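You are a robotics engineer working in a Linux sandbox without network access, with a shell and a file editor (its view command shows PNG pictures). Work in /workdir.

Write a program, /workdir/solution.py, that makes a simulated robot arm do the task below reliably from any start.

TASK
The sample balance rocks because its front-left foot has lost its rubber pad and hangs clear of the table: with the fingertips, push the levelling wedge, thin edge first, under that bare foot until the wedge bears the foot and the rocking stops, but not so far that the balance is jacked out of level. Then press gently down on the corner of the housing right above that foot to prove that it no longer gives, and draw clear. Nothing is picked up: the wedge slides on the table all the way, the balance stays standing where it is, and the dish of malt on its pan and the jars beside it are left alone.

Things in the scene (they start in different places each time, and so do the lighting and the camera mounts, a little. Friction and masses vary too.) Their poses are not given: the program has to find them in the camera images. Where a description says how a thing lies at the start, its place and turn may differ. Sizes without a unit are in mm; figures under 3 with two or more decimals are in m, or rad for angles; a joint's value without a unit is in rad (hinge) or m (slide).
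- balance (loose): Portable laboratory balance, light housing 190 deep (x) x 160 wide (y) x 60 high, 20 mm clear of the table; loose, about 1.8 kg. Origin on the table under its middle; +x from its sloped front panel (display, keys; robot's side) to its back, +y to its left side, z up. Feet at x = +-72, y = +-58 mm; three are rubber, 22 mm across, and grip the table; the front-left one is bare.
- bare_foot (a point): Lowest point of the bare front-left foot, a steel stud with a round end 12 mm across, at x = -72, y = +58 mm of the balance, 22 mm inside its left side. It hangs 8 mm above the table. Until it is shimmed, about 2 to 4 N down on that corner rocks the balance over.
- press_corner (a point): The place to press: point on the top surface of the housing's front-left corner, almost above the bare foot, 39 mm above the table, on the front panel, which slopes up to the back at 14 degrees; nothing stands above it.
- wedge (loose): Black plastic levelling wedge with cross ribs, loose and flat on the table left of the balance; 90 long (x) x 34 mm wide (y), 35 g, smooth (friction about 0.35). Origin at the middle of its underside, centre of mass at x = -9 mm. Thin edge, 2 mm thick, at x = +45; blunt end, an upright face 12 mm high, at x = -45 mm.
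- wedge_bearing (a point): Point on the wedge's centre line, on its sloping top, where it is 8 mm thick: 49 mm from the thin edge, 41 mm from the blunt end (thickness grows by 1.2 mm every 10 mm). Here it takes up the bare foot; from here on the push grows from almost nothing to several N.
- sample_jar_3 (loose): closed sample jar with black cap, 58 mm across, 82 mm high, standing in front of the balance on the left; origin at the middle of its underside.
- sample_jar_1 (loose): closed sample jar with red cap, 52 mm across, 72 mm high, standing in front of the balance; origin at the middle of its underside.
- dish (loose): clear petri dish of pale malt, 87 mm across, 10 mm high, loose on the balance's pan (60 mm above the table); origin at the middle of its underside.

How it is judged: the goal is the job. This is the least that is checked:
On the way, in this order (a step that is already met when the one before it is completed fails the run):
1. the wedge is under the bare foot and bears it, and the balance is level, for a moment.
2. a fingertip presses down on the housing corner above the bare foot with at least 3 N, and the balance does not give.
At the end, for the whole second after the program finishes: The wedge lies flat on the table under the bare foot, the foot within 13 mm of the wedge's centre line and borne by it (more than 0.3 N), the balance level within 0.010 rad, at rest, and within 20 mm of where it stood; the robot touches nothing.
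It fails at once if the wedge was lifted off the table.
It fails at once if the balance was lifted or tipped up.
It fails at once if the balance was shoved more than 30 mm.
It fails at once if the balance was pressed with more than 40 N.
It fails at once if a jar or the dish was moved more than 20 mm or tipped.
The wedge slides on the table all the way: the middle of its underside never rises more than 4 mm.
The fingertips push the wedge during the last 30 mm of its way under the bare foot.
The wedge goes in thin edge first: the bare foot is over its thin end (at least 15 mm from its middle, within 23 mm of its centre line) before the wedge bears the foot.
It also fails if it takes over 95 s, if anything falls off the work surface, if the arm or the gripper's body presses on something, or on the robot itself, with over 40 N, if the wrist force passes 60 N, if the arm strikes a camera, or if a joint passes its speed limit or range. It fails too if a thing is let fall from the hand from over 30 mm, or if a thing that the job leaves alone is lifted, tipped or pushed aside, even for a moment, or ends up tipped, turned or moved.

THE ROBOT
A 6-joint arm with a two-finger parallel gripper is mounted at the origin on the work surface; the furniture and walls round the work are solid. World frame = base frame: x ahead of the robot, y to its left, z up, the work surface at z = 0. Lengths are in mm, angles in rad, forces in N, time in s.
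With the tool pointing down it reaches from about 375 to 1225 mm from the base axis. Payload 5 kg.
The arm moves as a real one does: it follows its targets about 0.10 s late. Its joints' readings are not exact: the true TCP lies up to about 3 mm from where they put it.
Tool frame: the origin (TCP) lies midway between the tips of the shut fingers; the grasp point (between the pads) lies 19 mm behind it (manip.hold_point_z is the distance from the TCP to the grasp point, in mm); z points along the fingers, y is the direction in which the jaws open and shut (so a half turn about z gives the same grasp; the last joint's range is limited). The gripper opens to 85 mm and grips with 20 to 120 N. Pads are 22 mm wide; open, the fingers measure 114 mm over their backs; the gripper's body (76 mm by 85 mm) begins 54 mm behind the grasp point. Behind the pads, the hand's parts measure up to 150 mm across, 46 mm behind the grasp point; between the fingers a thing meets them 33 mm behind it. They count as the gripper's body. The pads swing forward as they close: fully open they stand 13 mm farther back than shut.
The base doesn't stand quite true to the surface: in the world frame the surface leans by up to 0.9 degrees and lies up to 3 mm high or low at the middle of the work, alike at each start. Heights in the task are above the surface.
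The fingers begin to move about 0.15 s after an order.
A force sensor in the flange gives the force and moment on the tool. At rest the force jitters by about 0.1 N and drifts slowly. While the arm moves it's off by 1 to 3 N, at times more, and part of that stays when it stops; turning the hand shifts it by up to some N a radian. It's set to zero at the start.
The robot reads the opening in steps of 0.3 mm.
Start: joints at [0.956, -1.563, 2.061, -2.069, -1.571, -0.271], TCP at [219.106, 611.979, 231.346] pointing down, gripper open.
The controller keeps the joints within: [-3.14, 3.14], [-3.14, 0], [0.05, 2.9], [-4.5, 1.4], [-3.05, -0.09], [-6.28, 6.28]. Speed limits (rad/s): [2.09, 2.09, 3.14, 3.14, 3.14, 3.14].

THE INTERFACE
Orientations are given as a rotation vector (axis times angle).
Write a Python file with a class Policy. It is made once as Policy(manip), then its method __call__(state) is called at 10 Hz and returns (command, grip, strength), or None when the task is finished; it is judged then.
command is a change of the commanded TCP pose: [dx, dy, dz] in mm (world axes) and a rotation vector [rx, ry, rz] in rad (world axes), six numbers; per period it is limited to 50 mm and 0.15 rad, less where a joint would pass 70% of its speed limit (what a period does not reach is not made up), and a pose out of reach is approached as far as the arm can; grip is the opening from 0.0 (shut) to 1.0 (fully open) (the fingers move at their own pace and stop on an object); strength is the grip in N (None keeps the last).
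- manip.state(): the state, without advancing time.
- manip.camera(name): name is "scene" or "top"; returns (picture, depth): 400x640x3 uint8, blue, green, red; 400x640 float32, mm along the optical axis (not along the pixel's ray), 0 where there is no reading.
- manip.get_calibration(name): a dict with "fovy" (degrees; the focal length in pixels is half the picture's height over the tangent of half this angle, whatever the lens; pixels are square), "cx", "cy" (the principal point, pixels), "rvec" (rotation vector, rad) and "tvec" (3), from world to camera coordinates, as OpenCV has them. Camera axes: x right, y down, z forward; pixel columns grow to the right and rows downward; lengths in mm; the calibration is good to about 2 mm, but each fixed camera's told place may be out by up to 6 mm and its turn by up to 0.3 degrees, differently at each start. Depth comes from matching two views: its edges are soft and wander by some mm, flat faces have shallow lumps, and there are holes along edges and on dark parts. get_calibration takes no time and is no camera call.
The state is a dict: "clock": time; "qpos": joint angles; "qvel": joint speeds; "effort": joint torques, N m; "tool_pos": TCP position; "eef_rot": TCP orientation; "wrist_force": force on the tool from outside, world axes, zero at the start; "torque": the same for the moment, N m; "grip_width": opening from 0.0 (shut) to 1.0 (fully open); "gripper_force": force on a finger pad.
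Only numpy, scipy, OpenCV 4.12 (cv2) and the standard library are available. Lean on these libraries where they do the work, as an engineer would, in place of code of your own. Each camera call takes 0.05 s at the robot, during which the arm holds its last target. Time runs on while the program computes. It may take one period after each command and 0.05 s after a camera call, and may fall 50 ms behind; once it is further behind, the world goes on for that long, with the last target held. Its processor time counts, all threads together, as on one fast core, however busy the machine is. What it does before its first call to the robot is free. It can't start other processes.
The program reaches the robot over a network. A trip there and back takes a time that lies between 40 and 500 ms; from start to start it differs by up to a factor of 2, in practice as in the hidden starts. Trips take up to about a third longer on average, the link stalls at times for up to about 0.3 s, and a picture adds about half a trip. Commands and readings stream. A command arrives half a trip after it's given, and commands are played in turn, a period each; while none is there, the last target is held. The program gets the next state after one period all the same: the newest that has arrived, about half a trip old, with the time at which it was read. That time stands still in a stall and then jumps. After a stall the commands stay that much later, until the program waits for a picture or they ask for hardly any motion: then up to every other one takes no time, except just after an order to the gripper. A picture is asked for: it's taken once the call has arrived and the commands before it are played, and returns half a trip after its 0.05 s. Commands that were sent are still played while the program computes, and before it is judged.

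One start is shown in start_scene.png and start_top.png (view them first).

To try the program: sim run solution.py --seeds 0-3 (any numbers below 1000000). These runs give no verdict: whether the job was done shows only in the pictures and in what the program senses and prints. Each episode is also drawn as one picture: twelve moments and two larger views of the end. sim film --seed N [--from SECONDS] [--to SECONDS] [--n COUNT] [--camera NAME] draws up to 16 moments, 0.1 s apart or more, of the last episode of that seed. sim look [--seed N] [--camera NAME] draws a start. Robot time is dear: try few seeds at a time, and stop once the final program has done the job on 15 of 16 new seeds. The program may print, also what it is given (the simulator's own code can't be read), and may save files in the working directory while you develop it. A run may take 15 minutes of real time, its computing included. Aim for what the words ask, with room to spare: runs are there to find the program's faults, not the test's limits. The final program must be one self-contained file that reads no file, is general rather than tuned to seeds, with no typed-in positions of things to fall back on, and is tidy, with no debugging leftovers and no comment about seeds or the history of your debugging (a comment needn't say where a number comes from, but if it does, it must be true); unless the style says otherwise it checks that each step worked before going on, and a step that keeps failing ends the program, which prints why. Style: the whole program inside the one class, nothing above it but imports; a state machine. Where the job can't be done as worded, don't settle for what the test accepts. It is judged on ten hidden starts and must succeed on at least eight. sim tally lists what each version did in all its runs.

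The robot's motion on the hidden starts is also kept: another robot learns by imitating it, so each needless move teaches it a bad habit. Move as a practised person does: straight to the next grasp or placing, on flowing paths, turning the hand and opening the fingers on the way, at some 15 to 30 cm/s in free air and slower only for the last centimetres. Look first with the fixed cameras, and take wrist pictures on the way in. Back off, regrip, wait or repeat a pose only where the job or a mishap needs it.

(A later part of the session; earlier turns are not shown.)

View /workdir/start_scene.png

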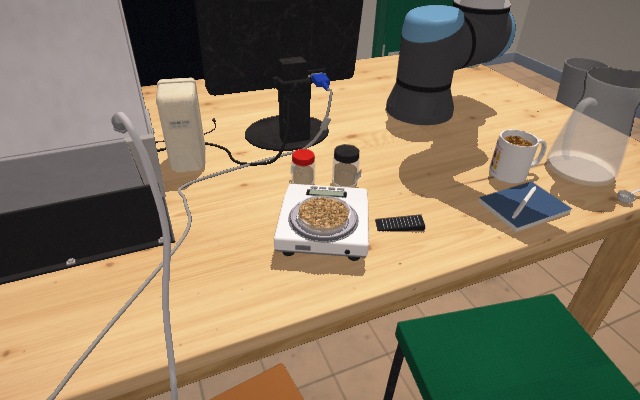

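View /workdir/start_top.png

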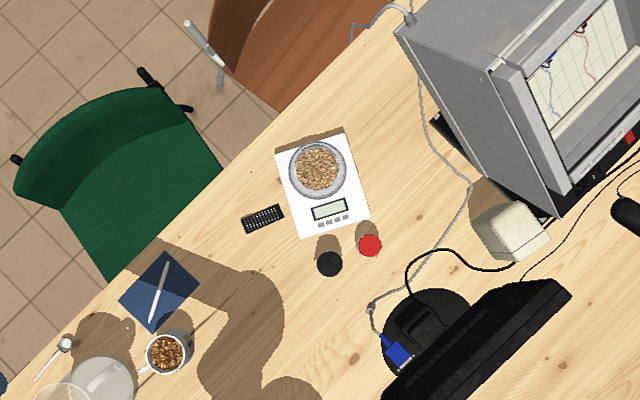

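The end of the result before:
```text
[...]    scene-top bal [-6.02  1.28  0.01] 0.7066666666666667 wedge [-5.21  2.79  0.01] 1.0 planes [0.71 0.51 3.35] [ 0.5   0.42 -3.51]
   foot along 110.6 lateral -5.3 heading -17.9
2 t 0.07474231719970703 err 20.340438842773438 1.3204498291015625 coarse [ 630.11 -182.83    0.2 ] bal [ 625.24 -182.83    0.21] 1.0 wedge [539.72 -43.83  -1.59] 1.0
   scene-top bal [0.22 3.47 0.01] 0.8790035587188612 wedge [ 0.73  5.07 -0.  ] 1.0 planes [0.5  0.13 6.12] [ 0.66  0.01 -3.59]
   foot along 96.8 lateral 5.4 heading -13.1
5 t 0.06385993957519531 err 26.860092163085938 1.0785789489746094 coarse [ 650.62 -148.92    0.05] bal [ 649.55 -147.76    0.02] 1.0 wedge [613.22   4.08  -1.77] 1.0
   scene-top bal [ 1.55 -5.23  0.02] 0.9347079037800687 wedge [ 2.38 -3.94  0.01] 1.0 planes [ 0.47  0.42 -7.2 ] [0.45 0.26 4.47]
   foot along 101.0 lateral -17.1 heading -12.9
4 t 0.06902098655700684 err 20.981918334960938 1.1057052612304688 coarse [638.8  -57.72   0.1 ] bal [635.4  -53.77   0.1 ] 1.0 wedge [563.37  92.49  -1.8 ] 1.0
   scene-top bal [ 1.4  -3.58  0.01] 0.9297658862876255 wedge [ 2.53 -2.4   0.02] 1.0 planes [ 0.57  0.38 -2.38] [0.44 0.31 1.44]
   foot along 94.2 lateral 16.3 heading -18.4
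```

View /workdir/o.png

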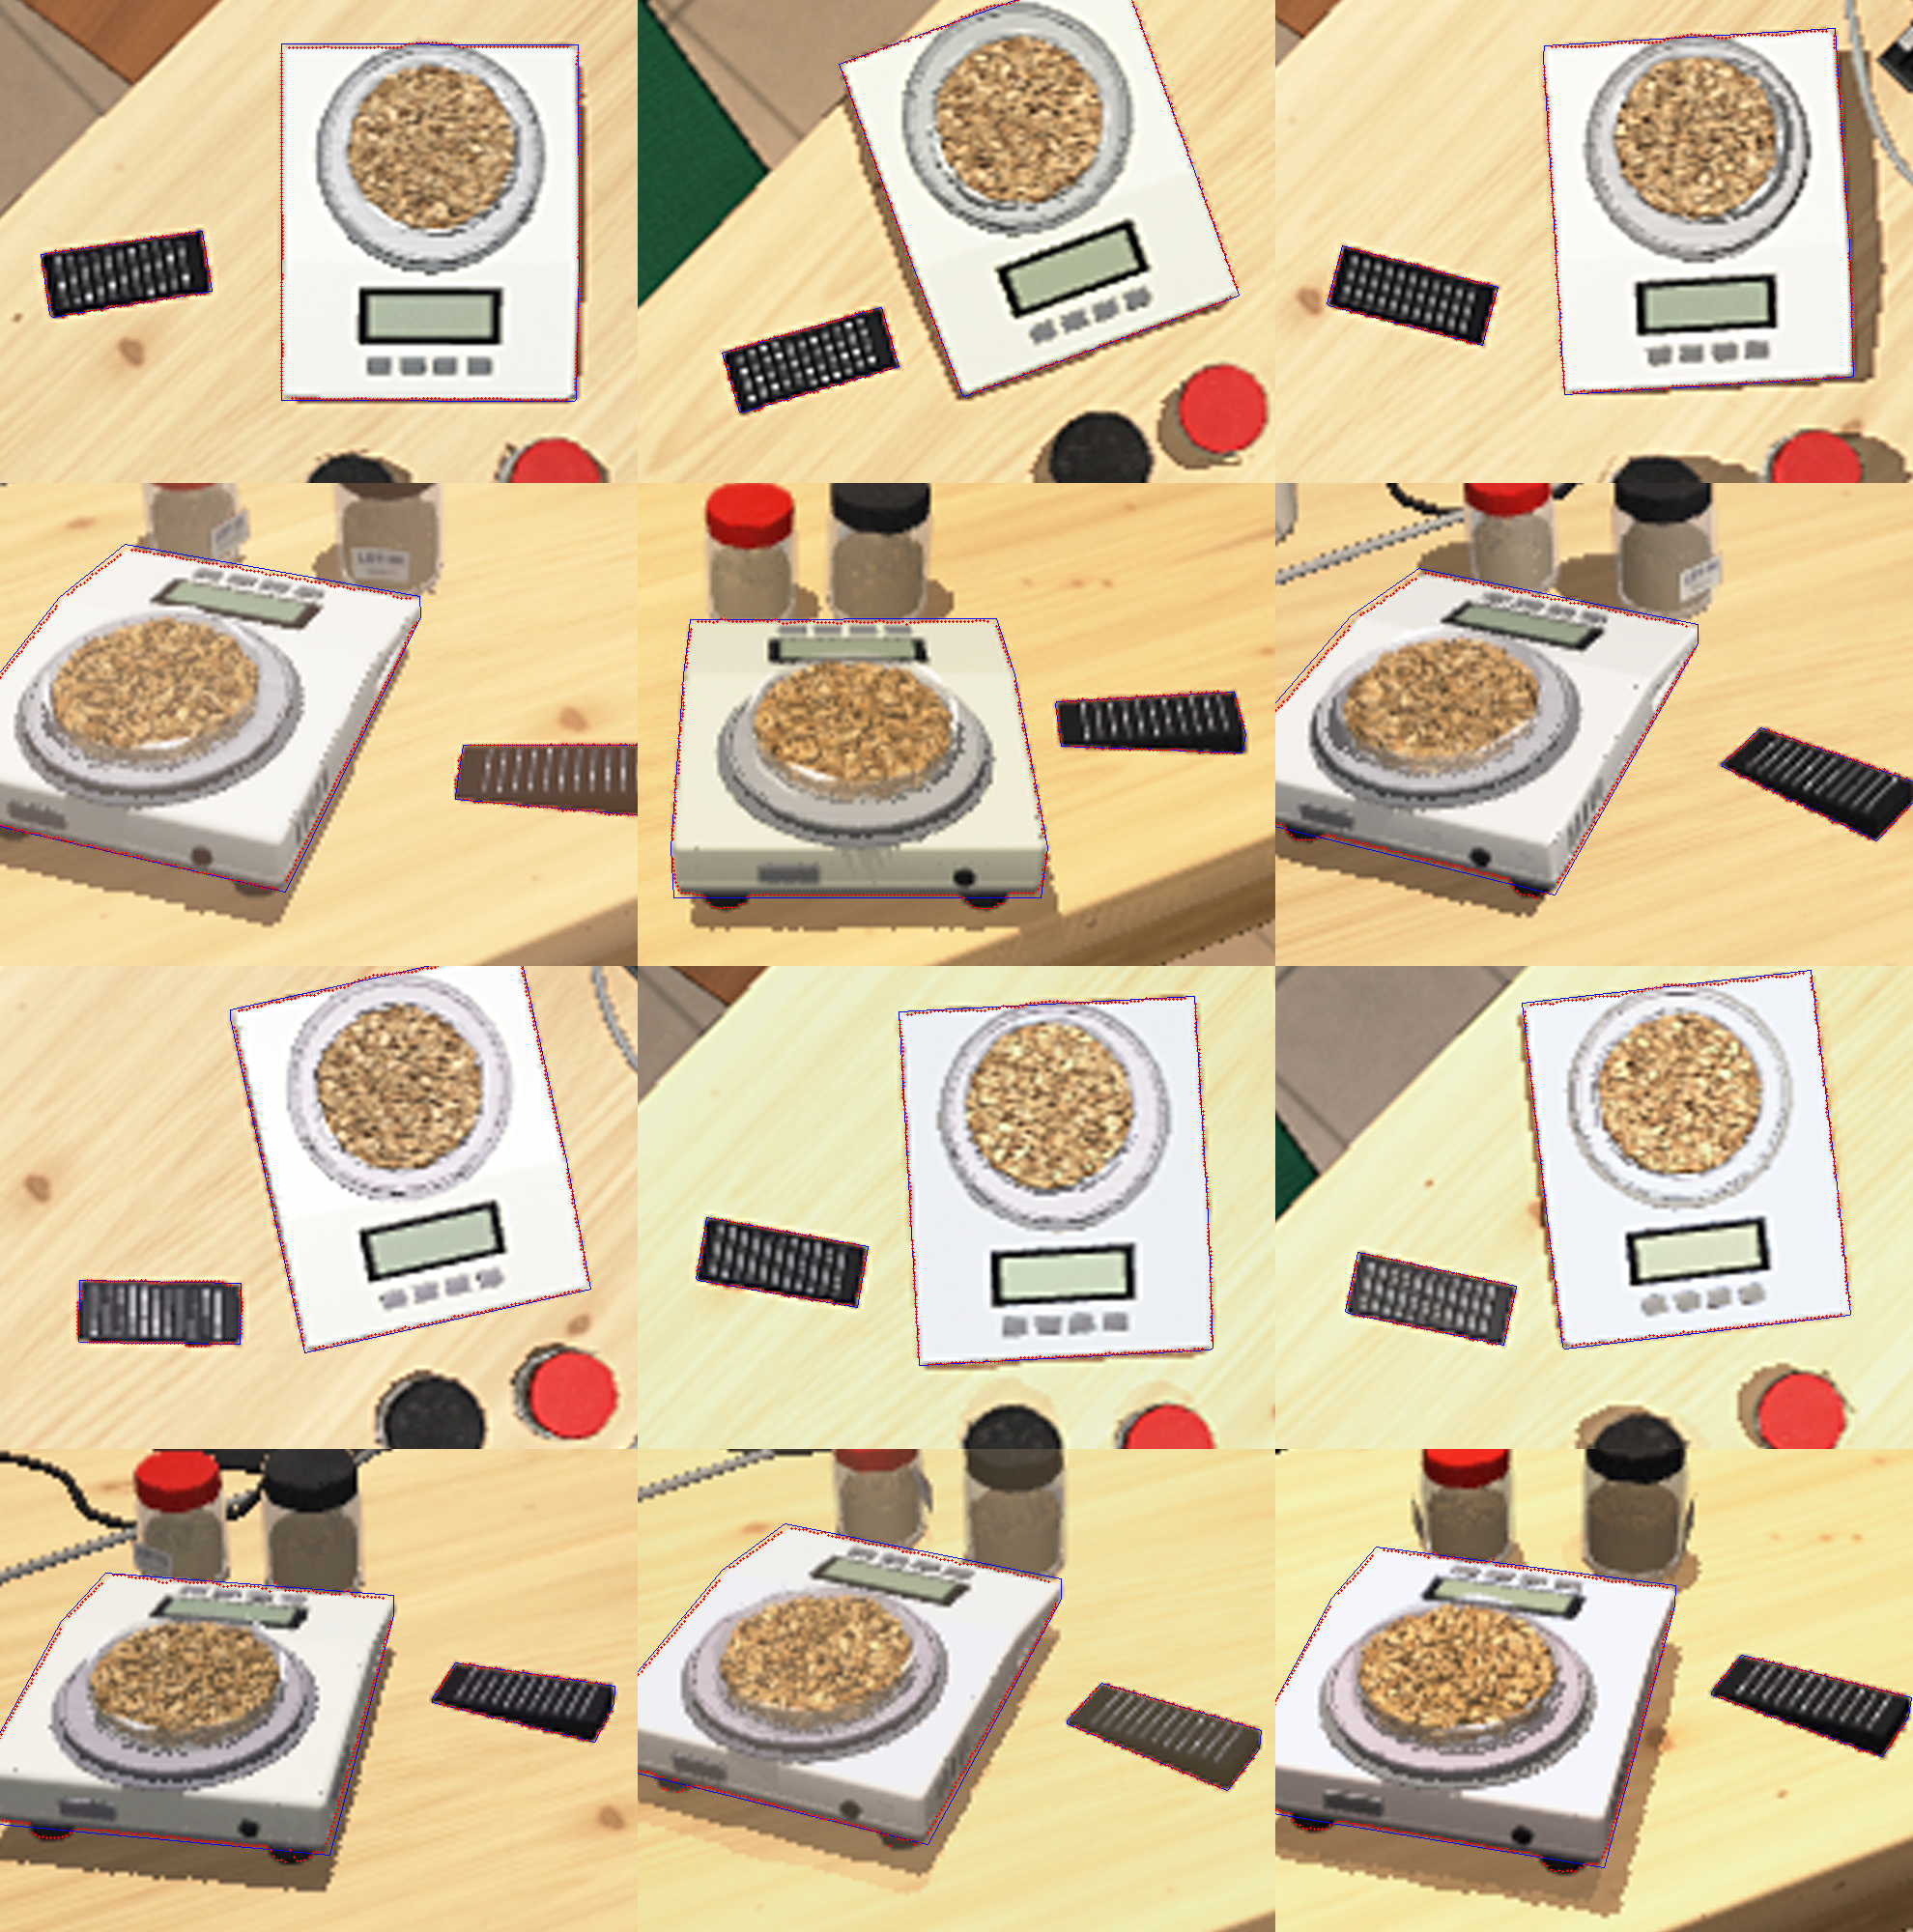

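```bash
cd /workdir; for s in $(seq 6 29); do sim look --seed $s --camera top; done | tail -3; ls pics | head -40
```

```text
picture: /workdir/pics/look_22.png
picture: /workdir/pics/look_23.png
picture: /workdir/pics/look_24.png
look_1.png
look_10.png
look_11.png
look_12.png
look_13.png
look_14.png
look_15.png
look_16.png
look_17.png
look_18.png
look_19.png
look_2.png
look_20.png
look_21.png
look_22.png
look_23.png
look_24.png
look_3.png
look_4.png
look_5.png
look_6.png
look_7.png
look_8.png
look_9.png
```

```bash
cd /workdir; python3 -c "
import cv2,numpy as np
ims=[cv2.imread(f'pics/look_{i}.png') for i in range(1,25)];print(ims[0].shape)
k=ims[0].shape[1]/640
ims=[cv2.resize(i[int(70*k):int(310*k),int(180*k):int(460*k)],(322,276)) for i in ims]
cv2.imwrite('o.png',np.vstack([np.hstack(ims[i:i+6]) for i in range(0,24,6)]))"
```

View /workdir/o.png

```text
(400, 640, 3)
```

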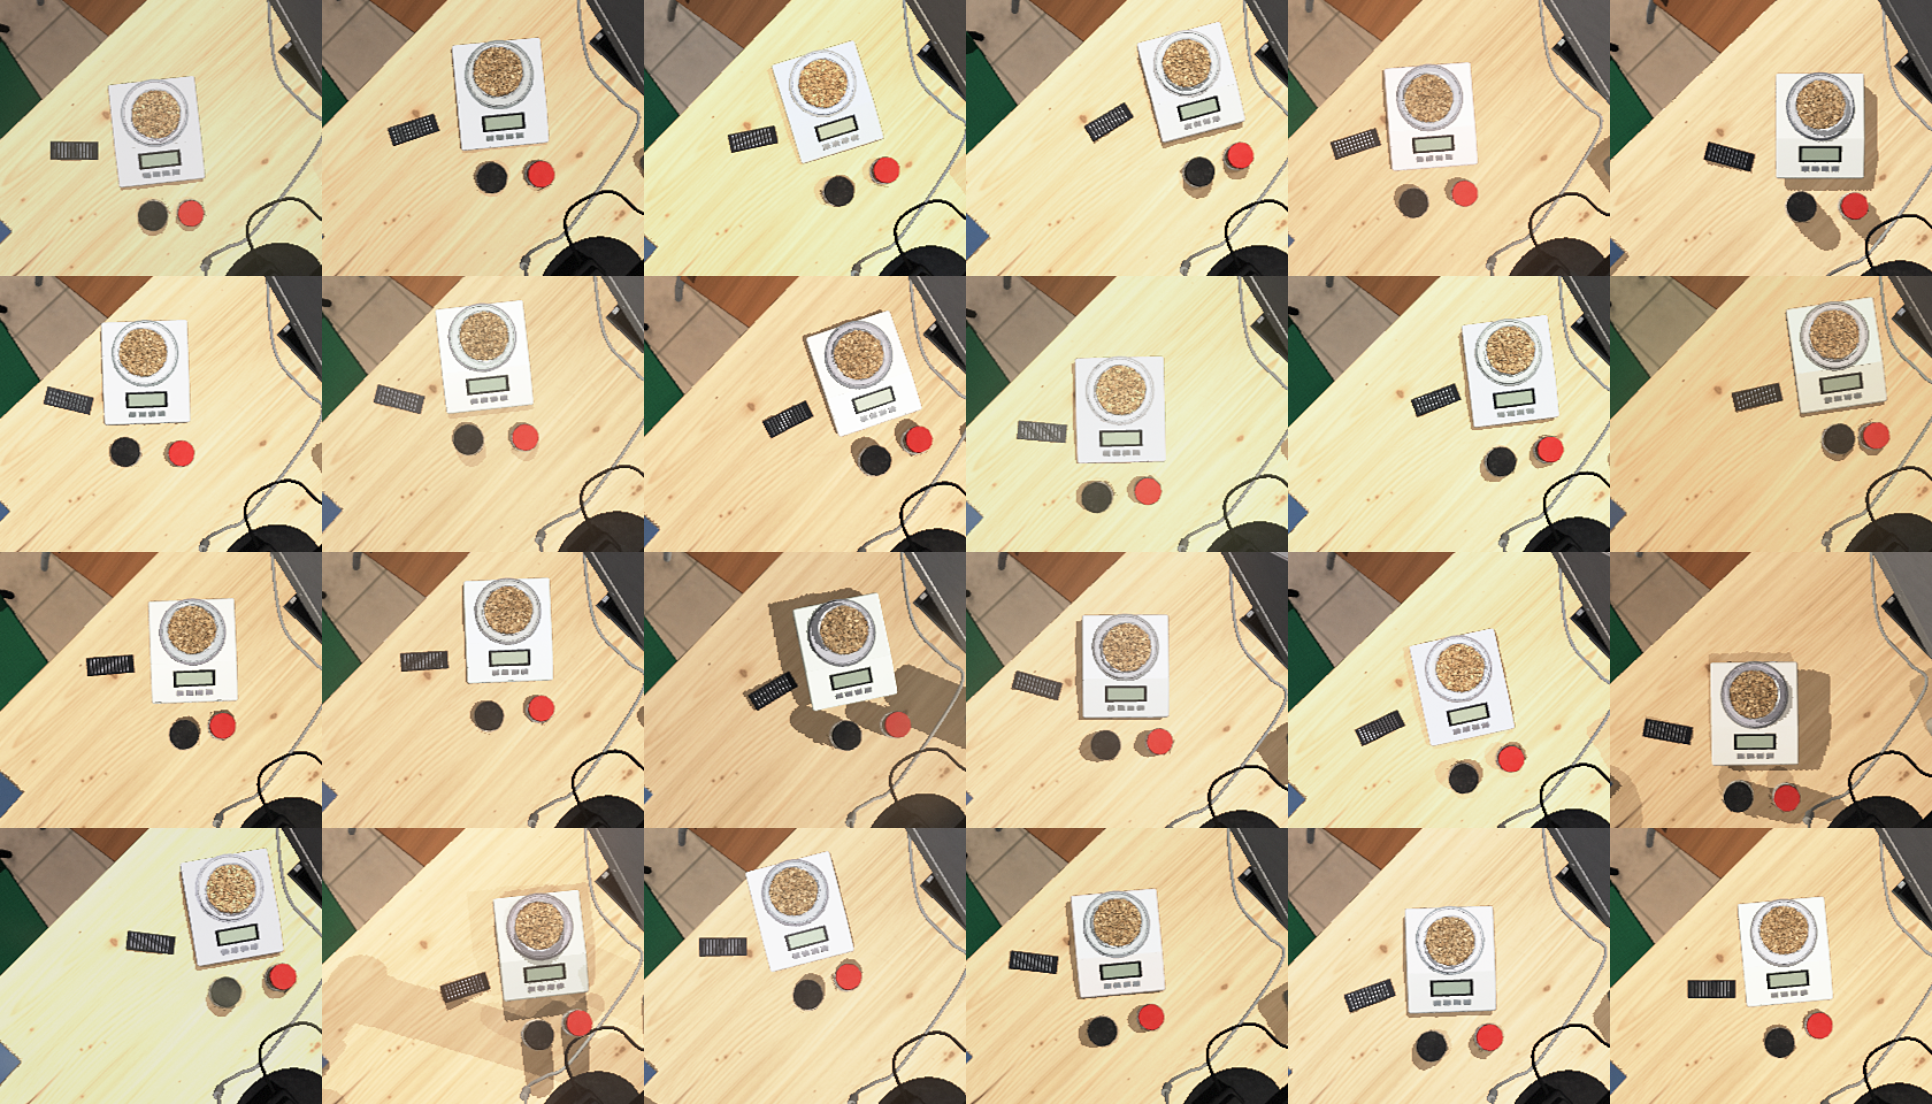

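```bash
cd /workdir; cat > probe.py <<'E'
import numpy as np, pickle, cv2
from scipy.spatial.transform import Rotation as Rot
class Policy:
    def __init__(s, manip):
        s.m=manip; s.g=None; s.log=[]; s.pics=[]
    def __call__(s, st):
        s.st=st
        if s.g is None: s.p=np.array(st['tool_pos']); s.R=Rot.from_rotvec(st['eef_rot']); s.g=s.run(); s.grip=1; s.tag=''
        s.log.append((s.tag,s.p.copy(),s.grip,st))
        c=next(s.g,None)
        if c is None: pickle.dump((s.log,s.pics),open('probe.pkl','wb'))
        return c
    def go(s,p,yaw,T):
        p0=s.p.copy(); R1=Rot.from_euler('z',yaw)*Rot.from_euler('x',np.pi); r=(R1*s.R.inv()).as_rotvec(); s.R=R1; n=int(round(T*10)); a=0
        for i in range(1,n+1):
            b=.5-.5*np.cos(np.pi*i/n); d=(np.array(p)-p0)*(b-a); s.p+=d
            yield np.r_[d,r*(b-a)],s.grip,20
            a=b
    def step(s,d):
        s.p+=d; return np.r_[d,0,0,0],s.grip,20
    def wait(s,n):
        for i in range(n): yield s.step(np.zeros(3))
    def pic(s):
        s.pics.append((s.m.camera('scene'),s.m.camera('top'),s.m.state(),s.m.get_calibration('scene'),s.m.get_calibration('top')))
    def touch(s,v,th):
        f0=s.st['wrist_force'][2]
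        while s.st['wrist_force'][2]-f0<th and s.p[2]>-10: yield s.step(np.array([0,0,-v/10]))
        yield from s.wait(6)
    def run(s):
        w=np.array([532.4,135.]); yaw=-1.297; u=np.array([np.cos(yaw),np.sin(yaw)])
        s.grip=14/85; s.tag='fly'
        yield from s.go([*(w-70*u),200],yaw+np.pi,2.2)
        yield from s.go([*(w-70*u),8],yaw+np.pi,1.4)
        yield from s.wait(3); s.tag='touch'
        yield from s.touch(5,4); s.pic()
        z=s.p[2]+5.5; s.tag='up'
        yield from s.go([*s.p[:2],z],yaw+np.pi,.4); yield from s.wait(2); s.pic()
        foot=np.array([625.7,4.])+np.array([[np.cos(.33),-np.sin(.33)],[np.sin(.33),np.cos(.33)]])@[-72,58]
        d=foot-(w-4*u); L=np.linalg.norm(d); d/=L; s.tag='push'
        yield from s.go([*(w-56*u),z],yaw+np.pi,.5)
        yield from s.go([*(w-56*u+d*(L-50)),z-.4],yaw+np.pi,1.2); yield from s.wait(2); s.pic()
        yield from s.go([*(w-56*u+d*(L-12)),z-.8],yaw+np.pi,1.); s.tag='seat'
        f0=s.st['wrist_force'].copy()
        for i in range(22):
            yield s.step(np.r_[d*.8,0])
        yield from s.wait(5); s.pic(); s.tag='back'
        yield from s.go([*(s.p[:2]-8*u),z+3],yaw+np.pi,.4)
        yield from s.go([*s.p[:2],60],yaw+np.pi,.6); s.grip=0
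        yield from s.go([*foot,48],yaw+np.pi,.8); yield from s.wait(3); s.tag='press'
        yield from s.touch(5,4); s.pic(); s.tag='off'
        yield from s.go([*foot,120],yaw+np.pi,.8); s.pic()
E
sim run probe.py --seeds 1; python3 -c "
import pickle,numpy as np
np.set_printoptions(precision=2,suppress=True,linewidth=200)
log,pics=pickle.load(open('probe.pkl','rb'))
for t,p,g,st in log: print(t,'%.2f'%st['clock'],p,st['tool_pos']-p,st['wrist_force'],'%.1f'%(85*st['grip_width']))
"
```

```text
seed 1: stopped at 5.59 s: the force at the wrist passed 60 N (5.59 s)
  peaks (forces smoothed over 0.04 s; joint_speed as a share of its limit): {'wrist_N': 60.27, 'joint_speed': 0.36}
seed 1 drawn, picture: /workdir/pics/film_7_1.png
1 run
Traceback (most recent call last):
  File "<string>", line 4, in <module>
    log,pics=pickle.load(open('probe.pkl','rb'))
                         ~~~~^^^^^^^^^^^^^^^^^^
FileNotFoundError: [Errno 2] No such file or directory: 'probe.pkl'
```

View /workdir/pics/film_7_1.png

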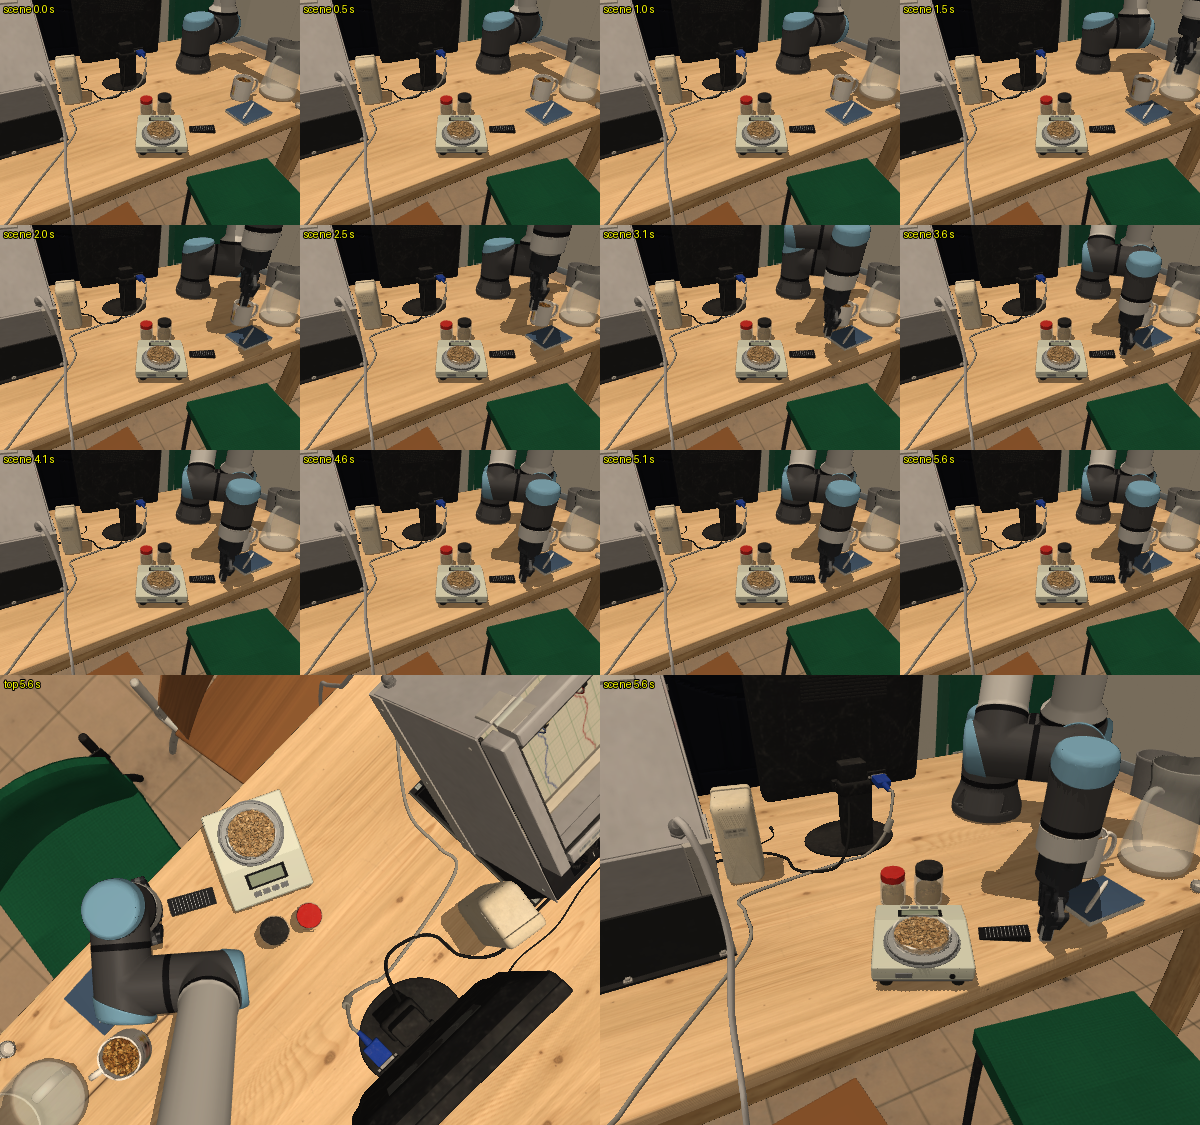

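```bash
cd /workdir; python3 - <<'E'
s=open('probe.py').read()
s=s.replace("if c is None: pickle.dump((s.log,s.pics),open('probe.pkl','wb'))","pickle.dump(s.log,open('probe.pkl','wb'))")
s=s.replace("s.m.get_calibration('top')))","s.m.get_calibration('top'))); pickle.dump(s.pics[-1],open('pp%d.pkl'%len(s.pics),'wb'))")
s=s.replace("70*u),8]","70*u),3.5]").replace("s.touch(5,4)","s.touch(1.5,3)").replace("[*foot,48]","[*foot,45]")
open('probe.py','w').write(s)
E
sim run probe.py --seeds 1; python3 -c "
import pickle,numpy as np
np.set_printoptions(precision=2,suppress=True,linewidth=200)
log=pickle.load(open('probe.pkl','rb'))
for t,p,g,st in log: print(t,'%.2f'%st['clock'],p,st['tool_pos']-p,st['wrist_force'],'%.1f'%(85*st['grip_width']))
"
```

```text
seed 1: ran (21.46 s)
  peaks (forces smoothed over 0.04 s; joint_speed as a share of its limit): {'wrist_N': 15.07, 'joint_speed': 0.36}
seed 1 drawn, picture: /workdir/pics/film_8_1.png
1 run
 0.00 [219.11 611.98 231.34] [0. 0. 0.] [0. 0. 0.] 85.0
fly 0.05 [220.6  609.9  231.19] [-1.5   2.08  0.15] [-0.02  0.03  0.23] 85.0
fly 0.14 [225.07 603.68 230.71] [-5.71  7.98  0.62] [-0.53  0.43  0.01] 85.0
fly 0.24 [232.41 593.47 229.93] [-11.44  15.96   1.24] [ 0.11  1.11 -0.35] 81.5
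fly 0.35 [242.47 579.47 228.86] [-16.78  23.41   1.81] [-0.2   1.27  0.47] 67.2
fly 0.45 [255.06 561.96 227.52] [-22.07  30.74   2.31] [-0.51  1.32  0.61] 52.7
fly 0.55 [269.9  541.3  225.94] [-26.81  37.55   2.91] [0.4  2.46 0.94] 37.3
fly 0.65 [286.72 517.91 224.15] [-31.03  43.55   3.39] [ 0.35  1.73 -1.12] 21.4
fly 0.75 [305.15 492.26 222.18] [-34.61  48.66   3.8 ] [ 0.7   2.26 -2.4 ] 14.0
fly 0.85 [324.82 464.88 220.09] [-37.49  52.78   4.12] [-0.3   0.8  -0.33] 14.0
fly 0.95 [345.34 436.33 217.9 ] [-39.61  55.84   4.35] [ 0.92  1.76 -0.04] 14.0
fly 1.05 [366.29 407.19 215.67] [-40.92  57.77   4.5 ] [-0.26  1.18  1.16] 14.0
fly 1.15 [387.24 378.04 213.44] [-41.43  58.53   4.55] [-0.3   1.05 -2.15] 14.0
fly 1.25 [407.76 349.49 211.26] [-41.1   58.11   4.5 ] [1.49 1.85 0.54] 14.0
fly 1.34 [427.43 322.11 209.16] [-41.6   58.92   4.62] [2.47 1.97 1.01] 14.0
fly 1.45 [445.86 296.47 207.2 ] [-37.97  53.73   4.14] [ 3.55  3.48 -0.82] 14.0
fly 1.55 [462.67 273.07 205.41] [-35.24  49.85   3.83] [1.9  3.35 0.1 ] 14.0
fly 1.65 [477.52 252.41 203.83] [-33.28  46.9    3.59] [ 0.86  4.52 -0.53] 14.0
fly 1.75 [490.11 234.9  202.49] [-30.17  42.51   3.27] [ 1.55  3.08 -0.79] 14.0
fly 1.84 [500.17 220.9  201.42] [-26.47  37.3    2.87] [2.66 3.31 1.74] 14.0
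fly 1.95 [507.51 210.69 200.63] [-19.77  27.84   2.14] [ 3.8   3.58 -0.68] 14.0
fly 2.04 [511.97 204.48 200.16] [-14.57  20.5    1.57] [1.83 3.28 0.17] 14.0
fly 2.15 [513.47 202.39 200.  ] [-7.55 10.64  0.81] [ 2.74  4.13 -0.63] 14.0
fly 2.25 [513.47 202.39 197.54] [-2.63  3.72  2.74] [ 3.86  3.66 -0.29] 14.0
fly 2.35 [513.47 202.39 190.27] [-0.43  0.69  9.55] [2.79 3.55 0.18] 14.0
fly 2.45 [513.47 202.39 178.56] [ 0.12  0.06 18.94] [2.42 3.58 0.85] 14.0
fly 2.55 [513.47 202.39 163.01] [ 0.24  0.02 28.01] [2.53 3.85 0.59] 14.0
fly 2.65 [513.47 202.39 144.38] [ 0.22  0.02 35.76] [2.68 3.74 1.76] 14.0
fly 2.75 [513.47 202.39 123.61] [ 0.31  0.03 41.77] [2.82 3.12 1.72] 14.0
fly 2.85 [513.47 202.39 101.75] [ 0.34  0.03 45.61] [3.02 3.18 0.91] 14.0
fly 2.95 [513.47 202.39  79.89] [ 0.33  0.04 47.17] [0.94 2.91 0.82] 14.0
fly 3.05 [513.47 202.39  59.12] [ 0.31  0.03 46.36] [ 2.33  2.22 -0.59] 14.0
fly 3.15 [513.47 202.39  40.49] [ 0.26  0.02 43.24] [2.83 3.67 0.55] 14.0
fly 3.25 [513.47 202.39  24.94] [ 0.18  0.01 37.96] [ 3.41  4.34 -1.42] 14.0
fly 3.34 [513.47 202.39  13.23] [ 0.09 -0.   32.24] [ 1.46  3.47 -1.28] 14.0
fly 3.45 [513.47 202.39   5.96] [-0.02 -0.02 22.04] [2.32 3.92 0.25] 14.0
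fly 3.55 [513.47 202.39   3.5 ] [-0.1  -0.03 12.22] [ 2.63  4.2  -1.26] 14.0
fly 3.65 [513.47 202.39   3.5 ] [-0.18 -0.04  4.26] [ 2.1   3.39 -1.44] 14.0
fly 3.75 [513.47 202.39   3.5 ] [-0.18 -0.03  0.71] [ 3.17  3.95 -1.  ] 14.0
fly 3.85 [513.47 202.39   3.5 ] [-0.1  -0.02 -0.  ] [ 2.4   4.43 -0.66] 14.0
touch 3.95 [513.47 202.39   3.35] [-0.03 -0.    0.12] [ 2.34  4.05 -0.36] 14.0
touch 4.05 [513.47 202.39   3.2 ] [ 0.   -0.    0.28] [ 1.93  4.27 -0.43] 14.0
touch 4.14 [513.47 202.39   3.05] [ 0.   -0.    0.33] [ 2.23  4.46 -0.43] 14.0
touch 4.25 [513.47 202.39   2.9 ] [ 0.   -0.    0.33] [ 2.12  3.94 -0.6 ] 14.0
touch 4.35 [513.47 202.39   2.75] [ 0.   -0.    0.33] [ 1.67  4.43 -0.16] 14.0
touch 4.44 [513.47 202.39   2.6 ] [-0.   -0.    0.34] [ 1.95  3.9  -0.42] 14.0
touch 4.54 [513.47 202.39   2.45] [0.   0.   0.34] [ 1.8   3.91 -0.66] 14.0
touch 4.65 [513.47 202.39   2.3 ] [-0.    0.    0.33] [ 1.98  3.45 -0.24] 14.0
touch 4.75 [513.47 202.39   2.15] [-0.    0.    0.33] [ 2.09  4.21 -0.27] 14.0
touch 4.85 [513.47 202.39   2.  ] [ 0.   -0.    0.33] [ 2.35  3.95 -0.18] 14.0
touch 4.95 [513.47 202.39   1.85] [-0.    0.    0.33] [ 2.16  3.48 -0.06] 14.0
touch 5.05 [513.47 202.39   1.7 ] [0.   0.   0.33] [1.86 3.69 0.87] 14.0
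touch 5.15 [513.47 202.39   1.55] [0.07 0.01 0.4 ] [0.02 3.53 5.71] 14.0
touch 5.25 [513.47 202.39   1.55] [0.12 0.01 0.34] [-2.27  3.32  9.78] 14.0
touch 5.35 [513.47 202.39   1.55] [0.17 0.02 0.29] [-3.8   3.11 13.59] 14.0
touch 5.45 [513.47 202.39   1.55] [0.18 0.03 0.29] [-4.15  2.91 13.97] 14.0
touch 5.54 [513.47 202.39   1.55] [0.18 0.02 0.29] [-3.73  3.25 14.29] 14.0
touch 5.65 [513.47 202.39   1.55] [0.17 0.03 0.29] [-4.17  3.06 13.83] 14.0
touch 5.75 [513.47 202.39   1.55] [0.18 0.03 0.29] [-3.88  3.2  13.93] 14.0
up 6.28 [513.47 202.39   2.36] [ 0.17  0.02 -0.52] [-4.04  2.97 14.31] 14.0
up 6.38 [513.47 202.39   4.3 ] [ 0.12  0.02 -2.35] [-1.6   3.23  6.79] 14.0
up 6.48 [513.47 202.39   6.24] [-0.03 -0.   -3.63] [ 2.75  3.59 -0.34] 14.0
up 6.58 [513.47 202.39   7.05] [-0.03 -0.   -2.75] [2.55 3.74 0.11] 14.0
up 6.68 [513.47 202.39   7.05] [ 0.03  0.   -1.03] [2.23 3.49 0.02] 14.0
up 6.78 [513.47 202.39   7.05] [ 0.05  0.01 -0.15] [2.4  3.52 0.05] 14.0
push 7.30 [513.83 201.11   7.05] [-0.36  1.29  0.  ] [ 2.61  3.72 -0.27] 14.0
push 7.40 [514.78 197.74   7.05] [-1.24  4.4   0.01] [ 2.82  3.66 -0.05] 14.0
push 7.50 [515.95 193.57   7.05] [-2.06  7.27 -0.  ] [2.03 4.2  0.49] 14.0
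push 7.60 [516.9  190.2    7.05] [-2.16  7.67  0.  ] [ 2.46  4.08 -0.28] 14.0
push 7.70 [517.26 188.91   7.05] [-1.44  5.14  0.  ] [2.66 3.25 0.27] 14.0
push 7.79 [517.32 188.     7.04] [-0.65  3.03  0.01] [2.38 2.96 0.6 ] 14.0
push 7.90 [517.52 185.33   7.02] [-0.33  3.8   0.03] [2.51 3.39 0.02] 14.0
push 8.00 [517.82 181.09   6.99] [-0.48  6.74  0.06] [2.68 3.83 0.64] 14.0
push 8.10 [518.22 175.55   6.95] [-0.7   9.74  0.08] [2.12 3.94 0.62] 14.0
push 8.20 [518.69 169.11   6.9 ] [-0.88 12.14  0.1 ] [ 2.56  4.96 -0.38] 14.0
push 8.29 [519.19 162.19   6.85] [-1.01 14.19  0.11] [1.64 3.9  1.03] 14.0
push 8.40 [519.69 155.28   6.8 ] [-1.02 14.33  0.11] [2.86 4.16 0.25] 14.0
push 8.50 [520.16 148.83   6.75] [-0.99 13.98  0.11] [2.79 3.84 0.03] 14.0
push 8.60 [520.56 143.3    6.71] [-0.89 12.67  0.1 ] [ 1.87  4.91 -0.37] 14.0
push 8.70 [520.86 139.05   6.68] [-0.74 10.51  0.08] [ 2.29  3.5  -0.34] 14.0
push 8.80 [521.06 136.38   6.66] [-0.53  7.63  0.06] [ 2.32  3.6  -0.07] 14.0
push 8.89 [521.12 135.47   6.65] [-0.3   4.53  0.04] [2.1  3.11 0.04] 14.0
push 9.00 [521.12 135.47   6.65] [-0.09  1.45  0.01] [ 2.41  3.51 -0.23] 14.0
push 9.10 [521.12 135.47   6.65] [-0.01  0.26  0.  ] [ 2.48  3.34 -0.17] 14.0
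push 9.62 [521.19 134.54   6.64] [-0.07  0.93  0.01] [2.69 3.36 0.32] 14.0
push 9.72 [521.39 131.85   6.61] [-0.25  3.49  0.04] [2.69 3.65 0.31] 14.0
push 9.82 [521.69 127.66   6.57] [-0.48  6.53  0.07] [2.22 3.9  0.41] 14.0
push 9.92 [522.07 122.38   6.51] [-0.69  9.46  0.1 ] [ 1.75  4.   -0.23] 14.0
push 10.03 [522.49 116.52   6.45] [-0.79 10.93  0.12] [2.51 3.87 0.13] 14.0
push 10.12 [522.92 110.67   6.39] [-0.86 12.08  0.13] [2.51 3.74 0.38] 14.0
push 10.22 [523.3  105.38   6.33] [-0.8  11.18  0.12] [ 2.55  3.48 -0.2 ] 14.0
push 10.32 [523.6  101.19   6.29] [-0.68  9.64  0.1 ] [2.77 3.07 0.78] 14.0
push 10.42 [523.8   98.5    6.26] [-0.53  7.54  0.08] [ 2.46  3.85 -0.16] 14.0
push 10.53 [523.86  97.57   6.25] [-0.27  3.96  0.05] [ 2.23  3.6  -0.01] 14.0
seat 10.62 [523.92  96.77   6.25] [-0.14  2.11  0.02] [ 3.22  3.25 -0.83] 14.0
seat 10.72 [523.98  95.98   6.25] [-0.11  1.66  0.  ] [ 2.61  3.37 -0.44] 14.0
seat 10.82 [524.04  95.18   6.25] [-0.11  1.6   0.  ] [2.51 4.05 0.01] 14.0
seat 10.93 [524.1   94.38   6.25] [-0.12  1.61 -0.  ] [ 2.91  3.67 -0.21] 14.0
seat 11.03 [524.15  93.58   6.25] [-0.12  1.6  -0.  ] [ 2.98  4.07 -0.17] 14.0
seat 11.12 [524.21  92.78   6.25] [-0.12  1.6   0.  ] [ 2.96  4.03 -0.56] 14.0
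seat 11.22 [524.27  91.99   6.25] [-0.13  1.67 -0.  ] [2.62 3.79 0.26] 14.0
seat 11.32 [524.33  91.19   6.25] [-0.13  1.67 -0.  ] [ 2.66  3.85 -0.02] 14.0
seat 11.43 [524.38  90.39   6.25] [-0.12  1.61  0.  ] [ 2.97  3.67 -0.31] 14.0
seat 11.53 [524.44  89.59   6.25] [-0.12  1.6  -0.  ] [ 2.81  3.35 -0.28] 14.0
seat 11.62 [524.5   88.79   6.25] [-0.12  1.61 -0.  ] [ 2.57  3.43 -0.46] 14.0
seat 11.72 [524.56  88.     6.25] [-0.13  1.67 -0.  ] [ 2.56  3.09 -0.28] 14.0
seat 11.82 [524.61  87.2    6.25] [-0.12  1.61 -0.  ] [ 2.35  3.37 -0.39] 14.0
seat 11.93 [524.67  86.4    6.25] [-0.12  1.61 -0.  ] [ 2.6   3.27 -0.12] 14.0
seat 12.03 [524.73  85.6    6.25] [-0.12  1.61 -0.  ] [ 2.93  3.05 -0.25] 14.0
seat 12.12 [524.79  84.8    6.25] [-0.12  1.61 -0.  ] [ 2.98  3.24 -0.28] 14.0
seat 12.22 [524.85  84.01   6.25] [-0.12  1.6  -0.  ] [2.39 3.74 0.44] 14.0
seat 12.32 [524.9   83.21   6.25] [-0.12  1.61  0.  ] [2.69 3.49 0.17] 14.0
seat 12.42 [524.96  82.41   6.25] [-0.13  1.67 -0.  ] [2.28 3.21 0.57] 14.0
seat 12.53 [525.02  81.61   6.25] [-0.13  1.61 -0.01] [2.12 4.01 0.78] 14.0
seat 12.62 [525.08  80.81   6.25] [-0.14  1.64 -0.01] [2.19 5.05 0.7 ] 14.0
seat 12.72 [525.13  80.02   6.25] [-0.16  1.68 -0.02] [1.75 5.46 0.86] 14.0
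seat 12.82 [525.13  80.02   6.25] [-0.11  0.93 -0.03] [1.65 6.75 0.93] 14.0
seat 12.93 [525.13  80.02   6.25] [-0.08  0.34 -0.04] [2.08 7.   0.97] 14.0
seat 13.03 [525.13  80.02   6.25] [-0.08  0.21 -0.04] [1.8  7.29 1.02] 14.0
seat 13.12 [525.13  80.02   6.25] [-0.08  0.2  -0.04] [2.24 7.39 1.11] 14.0
seat 13.22 [525.13  80.02   6.25] [-0.08  0.2  -0.04] [1.91 7.13 0.68] 14.0
back 13.75 [524.82  81.14   6.81] [ 0.23 -0.93 -0.6 ] [1.98 7.15 1.03] 14.0
back 13.84 [524.05  83.87   8.15] [ 0.93 -3.45 -1.84] [ 2.32  3.84 -0.56] 14.0
back 13.95 [523.29  86.59   9.49] [ 1.4  -5.07 -2.53] [ 2.09  3.56 -0.32] 14.0
back 14.05 [522.97  87.72  10.05] [ 1.07 -3.84 -1.91] [2.8  3.15 0.46] 14.0
back 14.15 [522.97  87.72  13.4 ] [ 0.41 -1.46 -4.06] [2.96 3.52 0.21] 14.0
back 14.25 [522.97  87.72  22.54] [ -0.    -0.25 -12.01] [2.55 3.37 0.4 ] 14.0
back 14.35 [522.97  87.72  35.03] [ -0.16  -0.01 -21.  ] [ 2.26  3.18 -0.72] 14.0
back 14.45 [522.97  87.72  47.51] [ -0.17   0.   -25.31] [ 1.22  4.45 -1.3 ] 14.0
back 14.55 [522.97  87.72  56.65] [ -0.03  -0.01 -22.78] [ 2.08  4.   -0.61] 14.0
back 14.65 [522.97  87.72  60.  ] [  0.13  -0.01 -14.1 ] [2.51 2.97 0.53] 14.0
back 14.75 [523.57  85.73  59.43] [-0.36  1.97 -4.41] [2.86 3.15 0.08] 14.0
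back 14.85 [525.29  80.08  57.8 ] [-1.99  7.29  1.34] [2.29 4.36 0.9 ] 14.0
back 14.95 [527.85  71.61  55.37] [-4.02 13.69  3.97] [ 1.79  3.9  -0.13] 10.6
back 15.05 [530.88  61.63  52.5 ] [-5.55 18.47  5.36] [1.74 4.65 0.13] 0.0
back 15.15 [533.91  51.65  49.63] [-6.16 20.47  5.91] [ 1.87  3.17 -0.26] 0.0
back 15.25 [536.47  43.18  47.2 ] [-5.8  19.34  5.57] [ 2.38  3.88 -0.75] 0.0
back 15.35 [538.19  37.53  45.57] [-4.57 15.27  4.39] [3.29 2.89 0.37] 0.0
back 15.45 [538.79  35.54  45.  ] [-2.65  8.86  2.55] [2.25 2.73 0.12] 0.0
back 15.53 [538.79  35.54  45.  ] [-1.14  3.81  1.09] [ 2.33  3.51 -0.52] 0.0
back 15.65 [538.79  35.54  45.  ] [-0.17  0.54  0.14] [ 2.11  3.12 -0.62] 0.0
back 15.75 [538.79  35.54  45.  ] [-0.02  0.03 -0.  ] [ 1.7   3.82 -0.34] 0.0
press 15.85 [538.79  35.54  44.85] [-0.   -0.01  0.14] [2.08 3.92 0.05] 0.0
press 15.95 [538.79  35.54  44.7 ] [ 0.01 -0.01  0.28] [ 1.83  3.63 -0.18] 0.0
press 16.04 [538.79  35.54  44.55] [ 0.   -0.    0.32] [ 1.55  3.68 -0.37] 0.0
press 16.15 [538.79  35.54  44.4 ] [ 0.   -0.    0.32] [ 2.1   3.61 -0.03] 0.0
press 16.25 [538.79  35.54  44.25] [ 0.   -0.    0.32] [ 1.72  3.47 -0.05] 0.0
press 16.34 [538.79  35.54  44.1 ] [-0.   -0.    0.33] [ 1.93  3.42 -0.03] 0.0
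press 16.45 [538.79  35.54  43.95] [-0.    0.    0.31] [2.03 3.44 0.07] 0.0
press 16.55 [538.79  35.54  43.8 ] [-0.   -0.    0.32] [1.47 3.79 0.02] 0.0
press 16.65 [538.79  35.54  43.65] [-0.   -0.    0.31] [1.92 3.68 0.3 ] 0.0
press 16.75 [538.79  35.54  43.5 ] [-0.    0.01  0.31] [1.42 3.66 0.64] 0.0
press 16.85 [538.79  35.54  43.35] [ 0.   -0.    0.32] [1.6  3.6  0.29] 0.0
press 16.95 [538.79  35.54  43.2 ] [-0.   -0.    0.32] [1.4  3.28 0.38] 0.0
press 17.05 [538.79  35.54  43.05] [ 0.   -0.    0.31] [1.78 3.42 0.52] 0.0
press 17.15 [538.79  35.54  42.9 ] [0.   0.   0.32] [2.02 3.71 0.31] 0.0
press 17.25 [538.79  35.54  42.75] [0.   0.   0.32] [1.93 3.74 0.26] 0.0
press 17.34 [538.79  35.54  42.6 ] [-0.   -0.    0.33] [ 1.83  3.48 -0.25] 0.0
press 17.45 [538.79  35.54  42.45] [0.   0.   0.32] [1.9  3.91 0.57] 0.0
press 17.55 [538.79  35.54  42.3 ] [ 0.   -0.    0.32] [1.99 3.62 0.21] 0.0
press 17.64 [538.79  35.54  42.15] [0.   0.   0.33] [2.05 3.74 0.3 ] 0.0
press 17.75 [538.79  35.54  42.  ] [ 0.04 -0.01  0.35] [2.22 3.79 1.6 ] -0.0
press 17.84 [538.79  35.54  41.85] [ 0.08 -0.01  0.4 ] [1.46 4.62 2.8 ] -0.0
press 17.94 [538.79  35.54  41.85] [ 0.12 -0.01  0.3 ] [0.82 4.64 4.86] -0.0
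press 18.05 [538.79  35.54  41.85] [ 0.16 -0.01  0.21] [-0.07  4.95  6.6 ] -0.0
press 18.15 [538.79  35.54  41.85] [ 0.17 -0.01  0.2 ] [-0.24  4.88  6.5 ] -0.0
press 18.25 [538.79  35.54  41.85] [ 0.18 -0.01  0.2 ] [-0.03  4.71  6.85] -0.0
press 18.35 [538.79  35.54  41.85] [ 0.18 -0.01  0.2 ] [0.02 4.79 6.68] -0.0
press 18.44 [538.79  35.54  41.85] [ 0.18 -0.01  0.2 ] [-0.25  5.02  7.  ] -0.0
off 18.98 [538.79  35.54  44.82] [ 0.17 -0.01 -2.78] [-0.32  4.76  6.48] -0.0
off 19.08 [538.79  35.54  53.29] [  0.04   0.01 -10.78] [ 2.08  3.45 -0.  ] -0.0
off 19.18 [538.79  35.54  65.97] [ -0.18   0.03 -20.17] [ 1.55  3.22 -0.8 ] 0.0
off 19.28 [538.79  35.54  80.93] [ -0.18   0.03 -26.95] [ 3.57  3.46 -1.7 ] 0.0
off 19.38 [538.79  35.54  95.88] [ -0.08   0.   -29.64] [ 3.1   3.07 -0.81] 0.0
off 19.48 [538.79  35.54 108.56] [  0.05  -0.02 -27.79] [ 2.13  2.5  -0.52] 0.0
off 19.58 [538.79  35.54 117.03] [  0.16  -0.04 -21.69] [ 2.32  2.75 -0.07] 0.0
off 19.68 [538.79  35.54 120.  ] [  0.22  -0.04 -13.17] [0.99 2.54 1.33] 0.0
```

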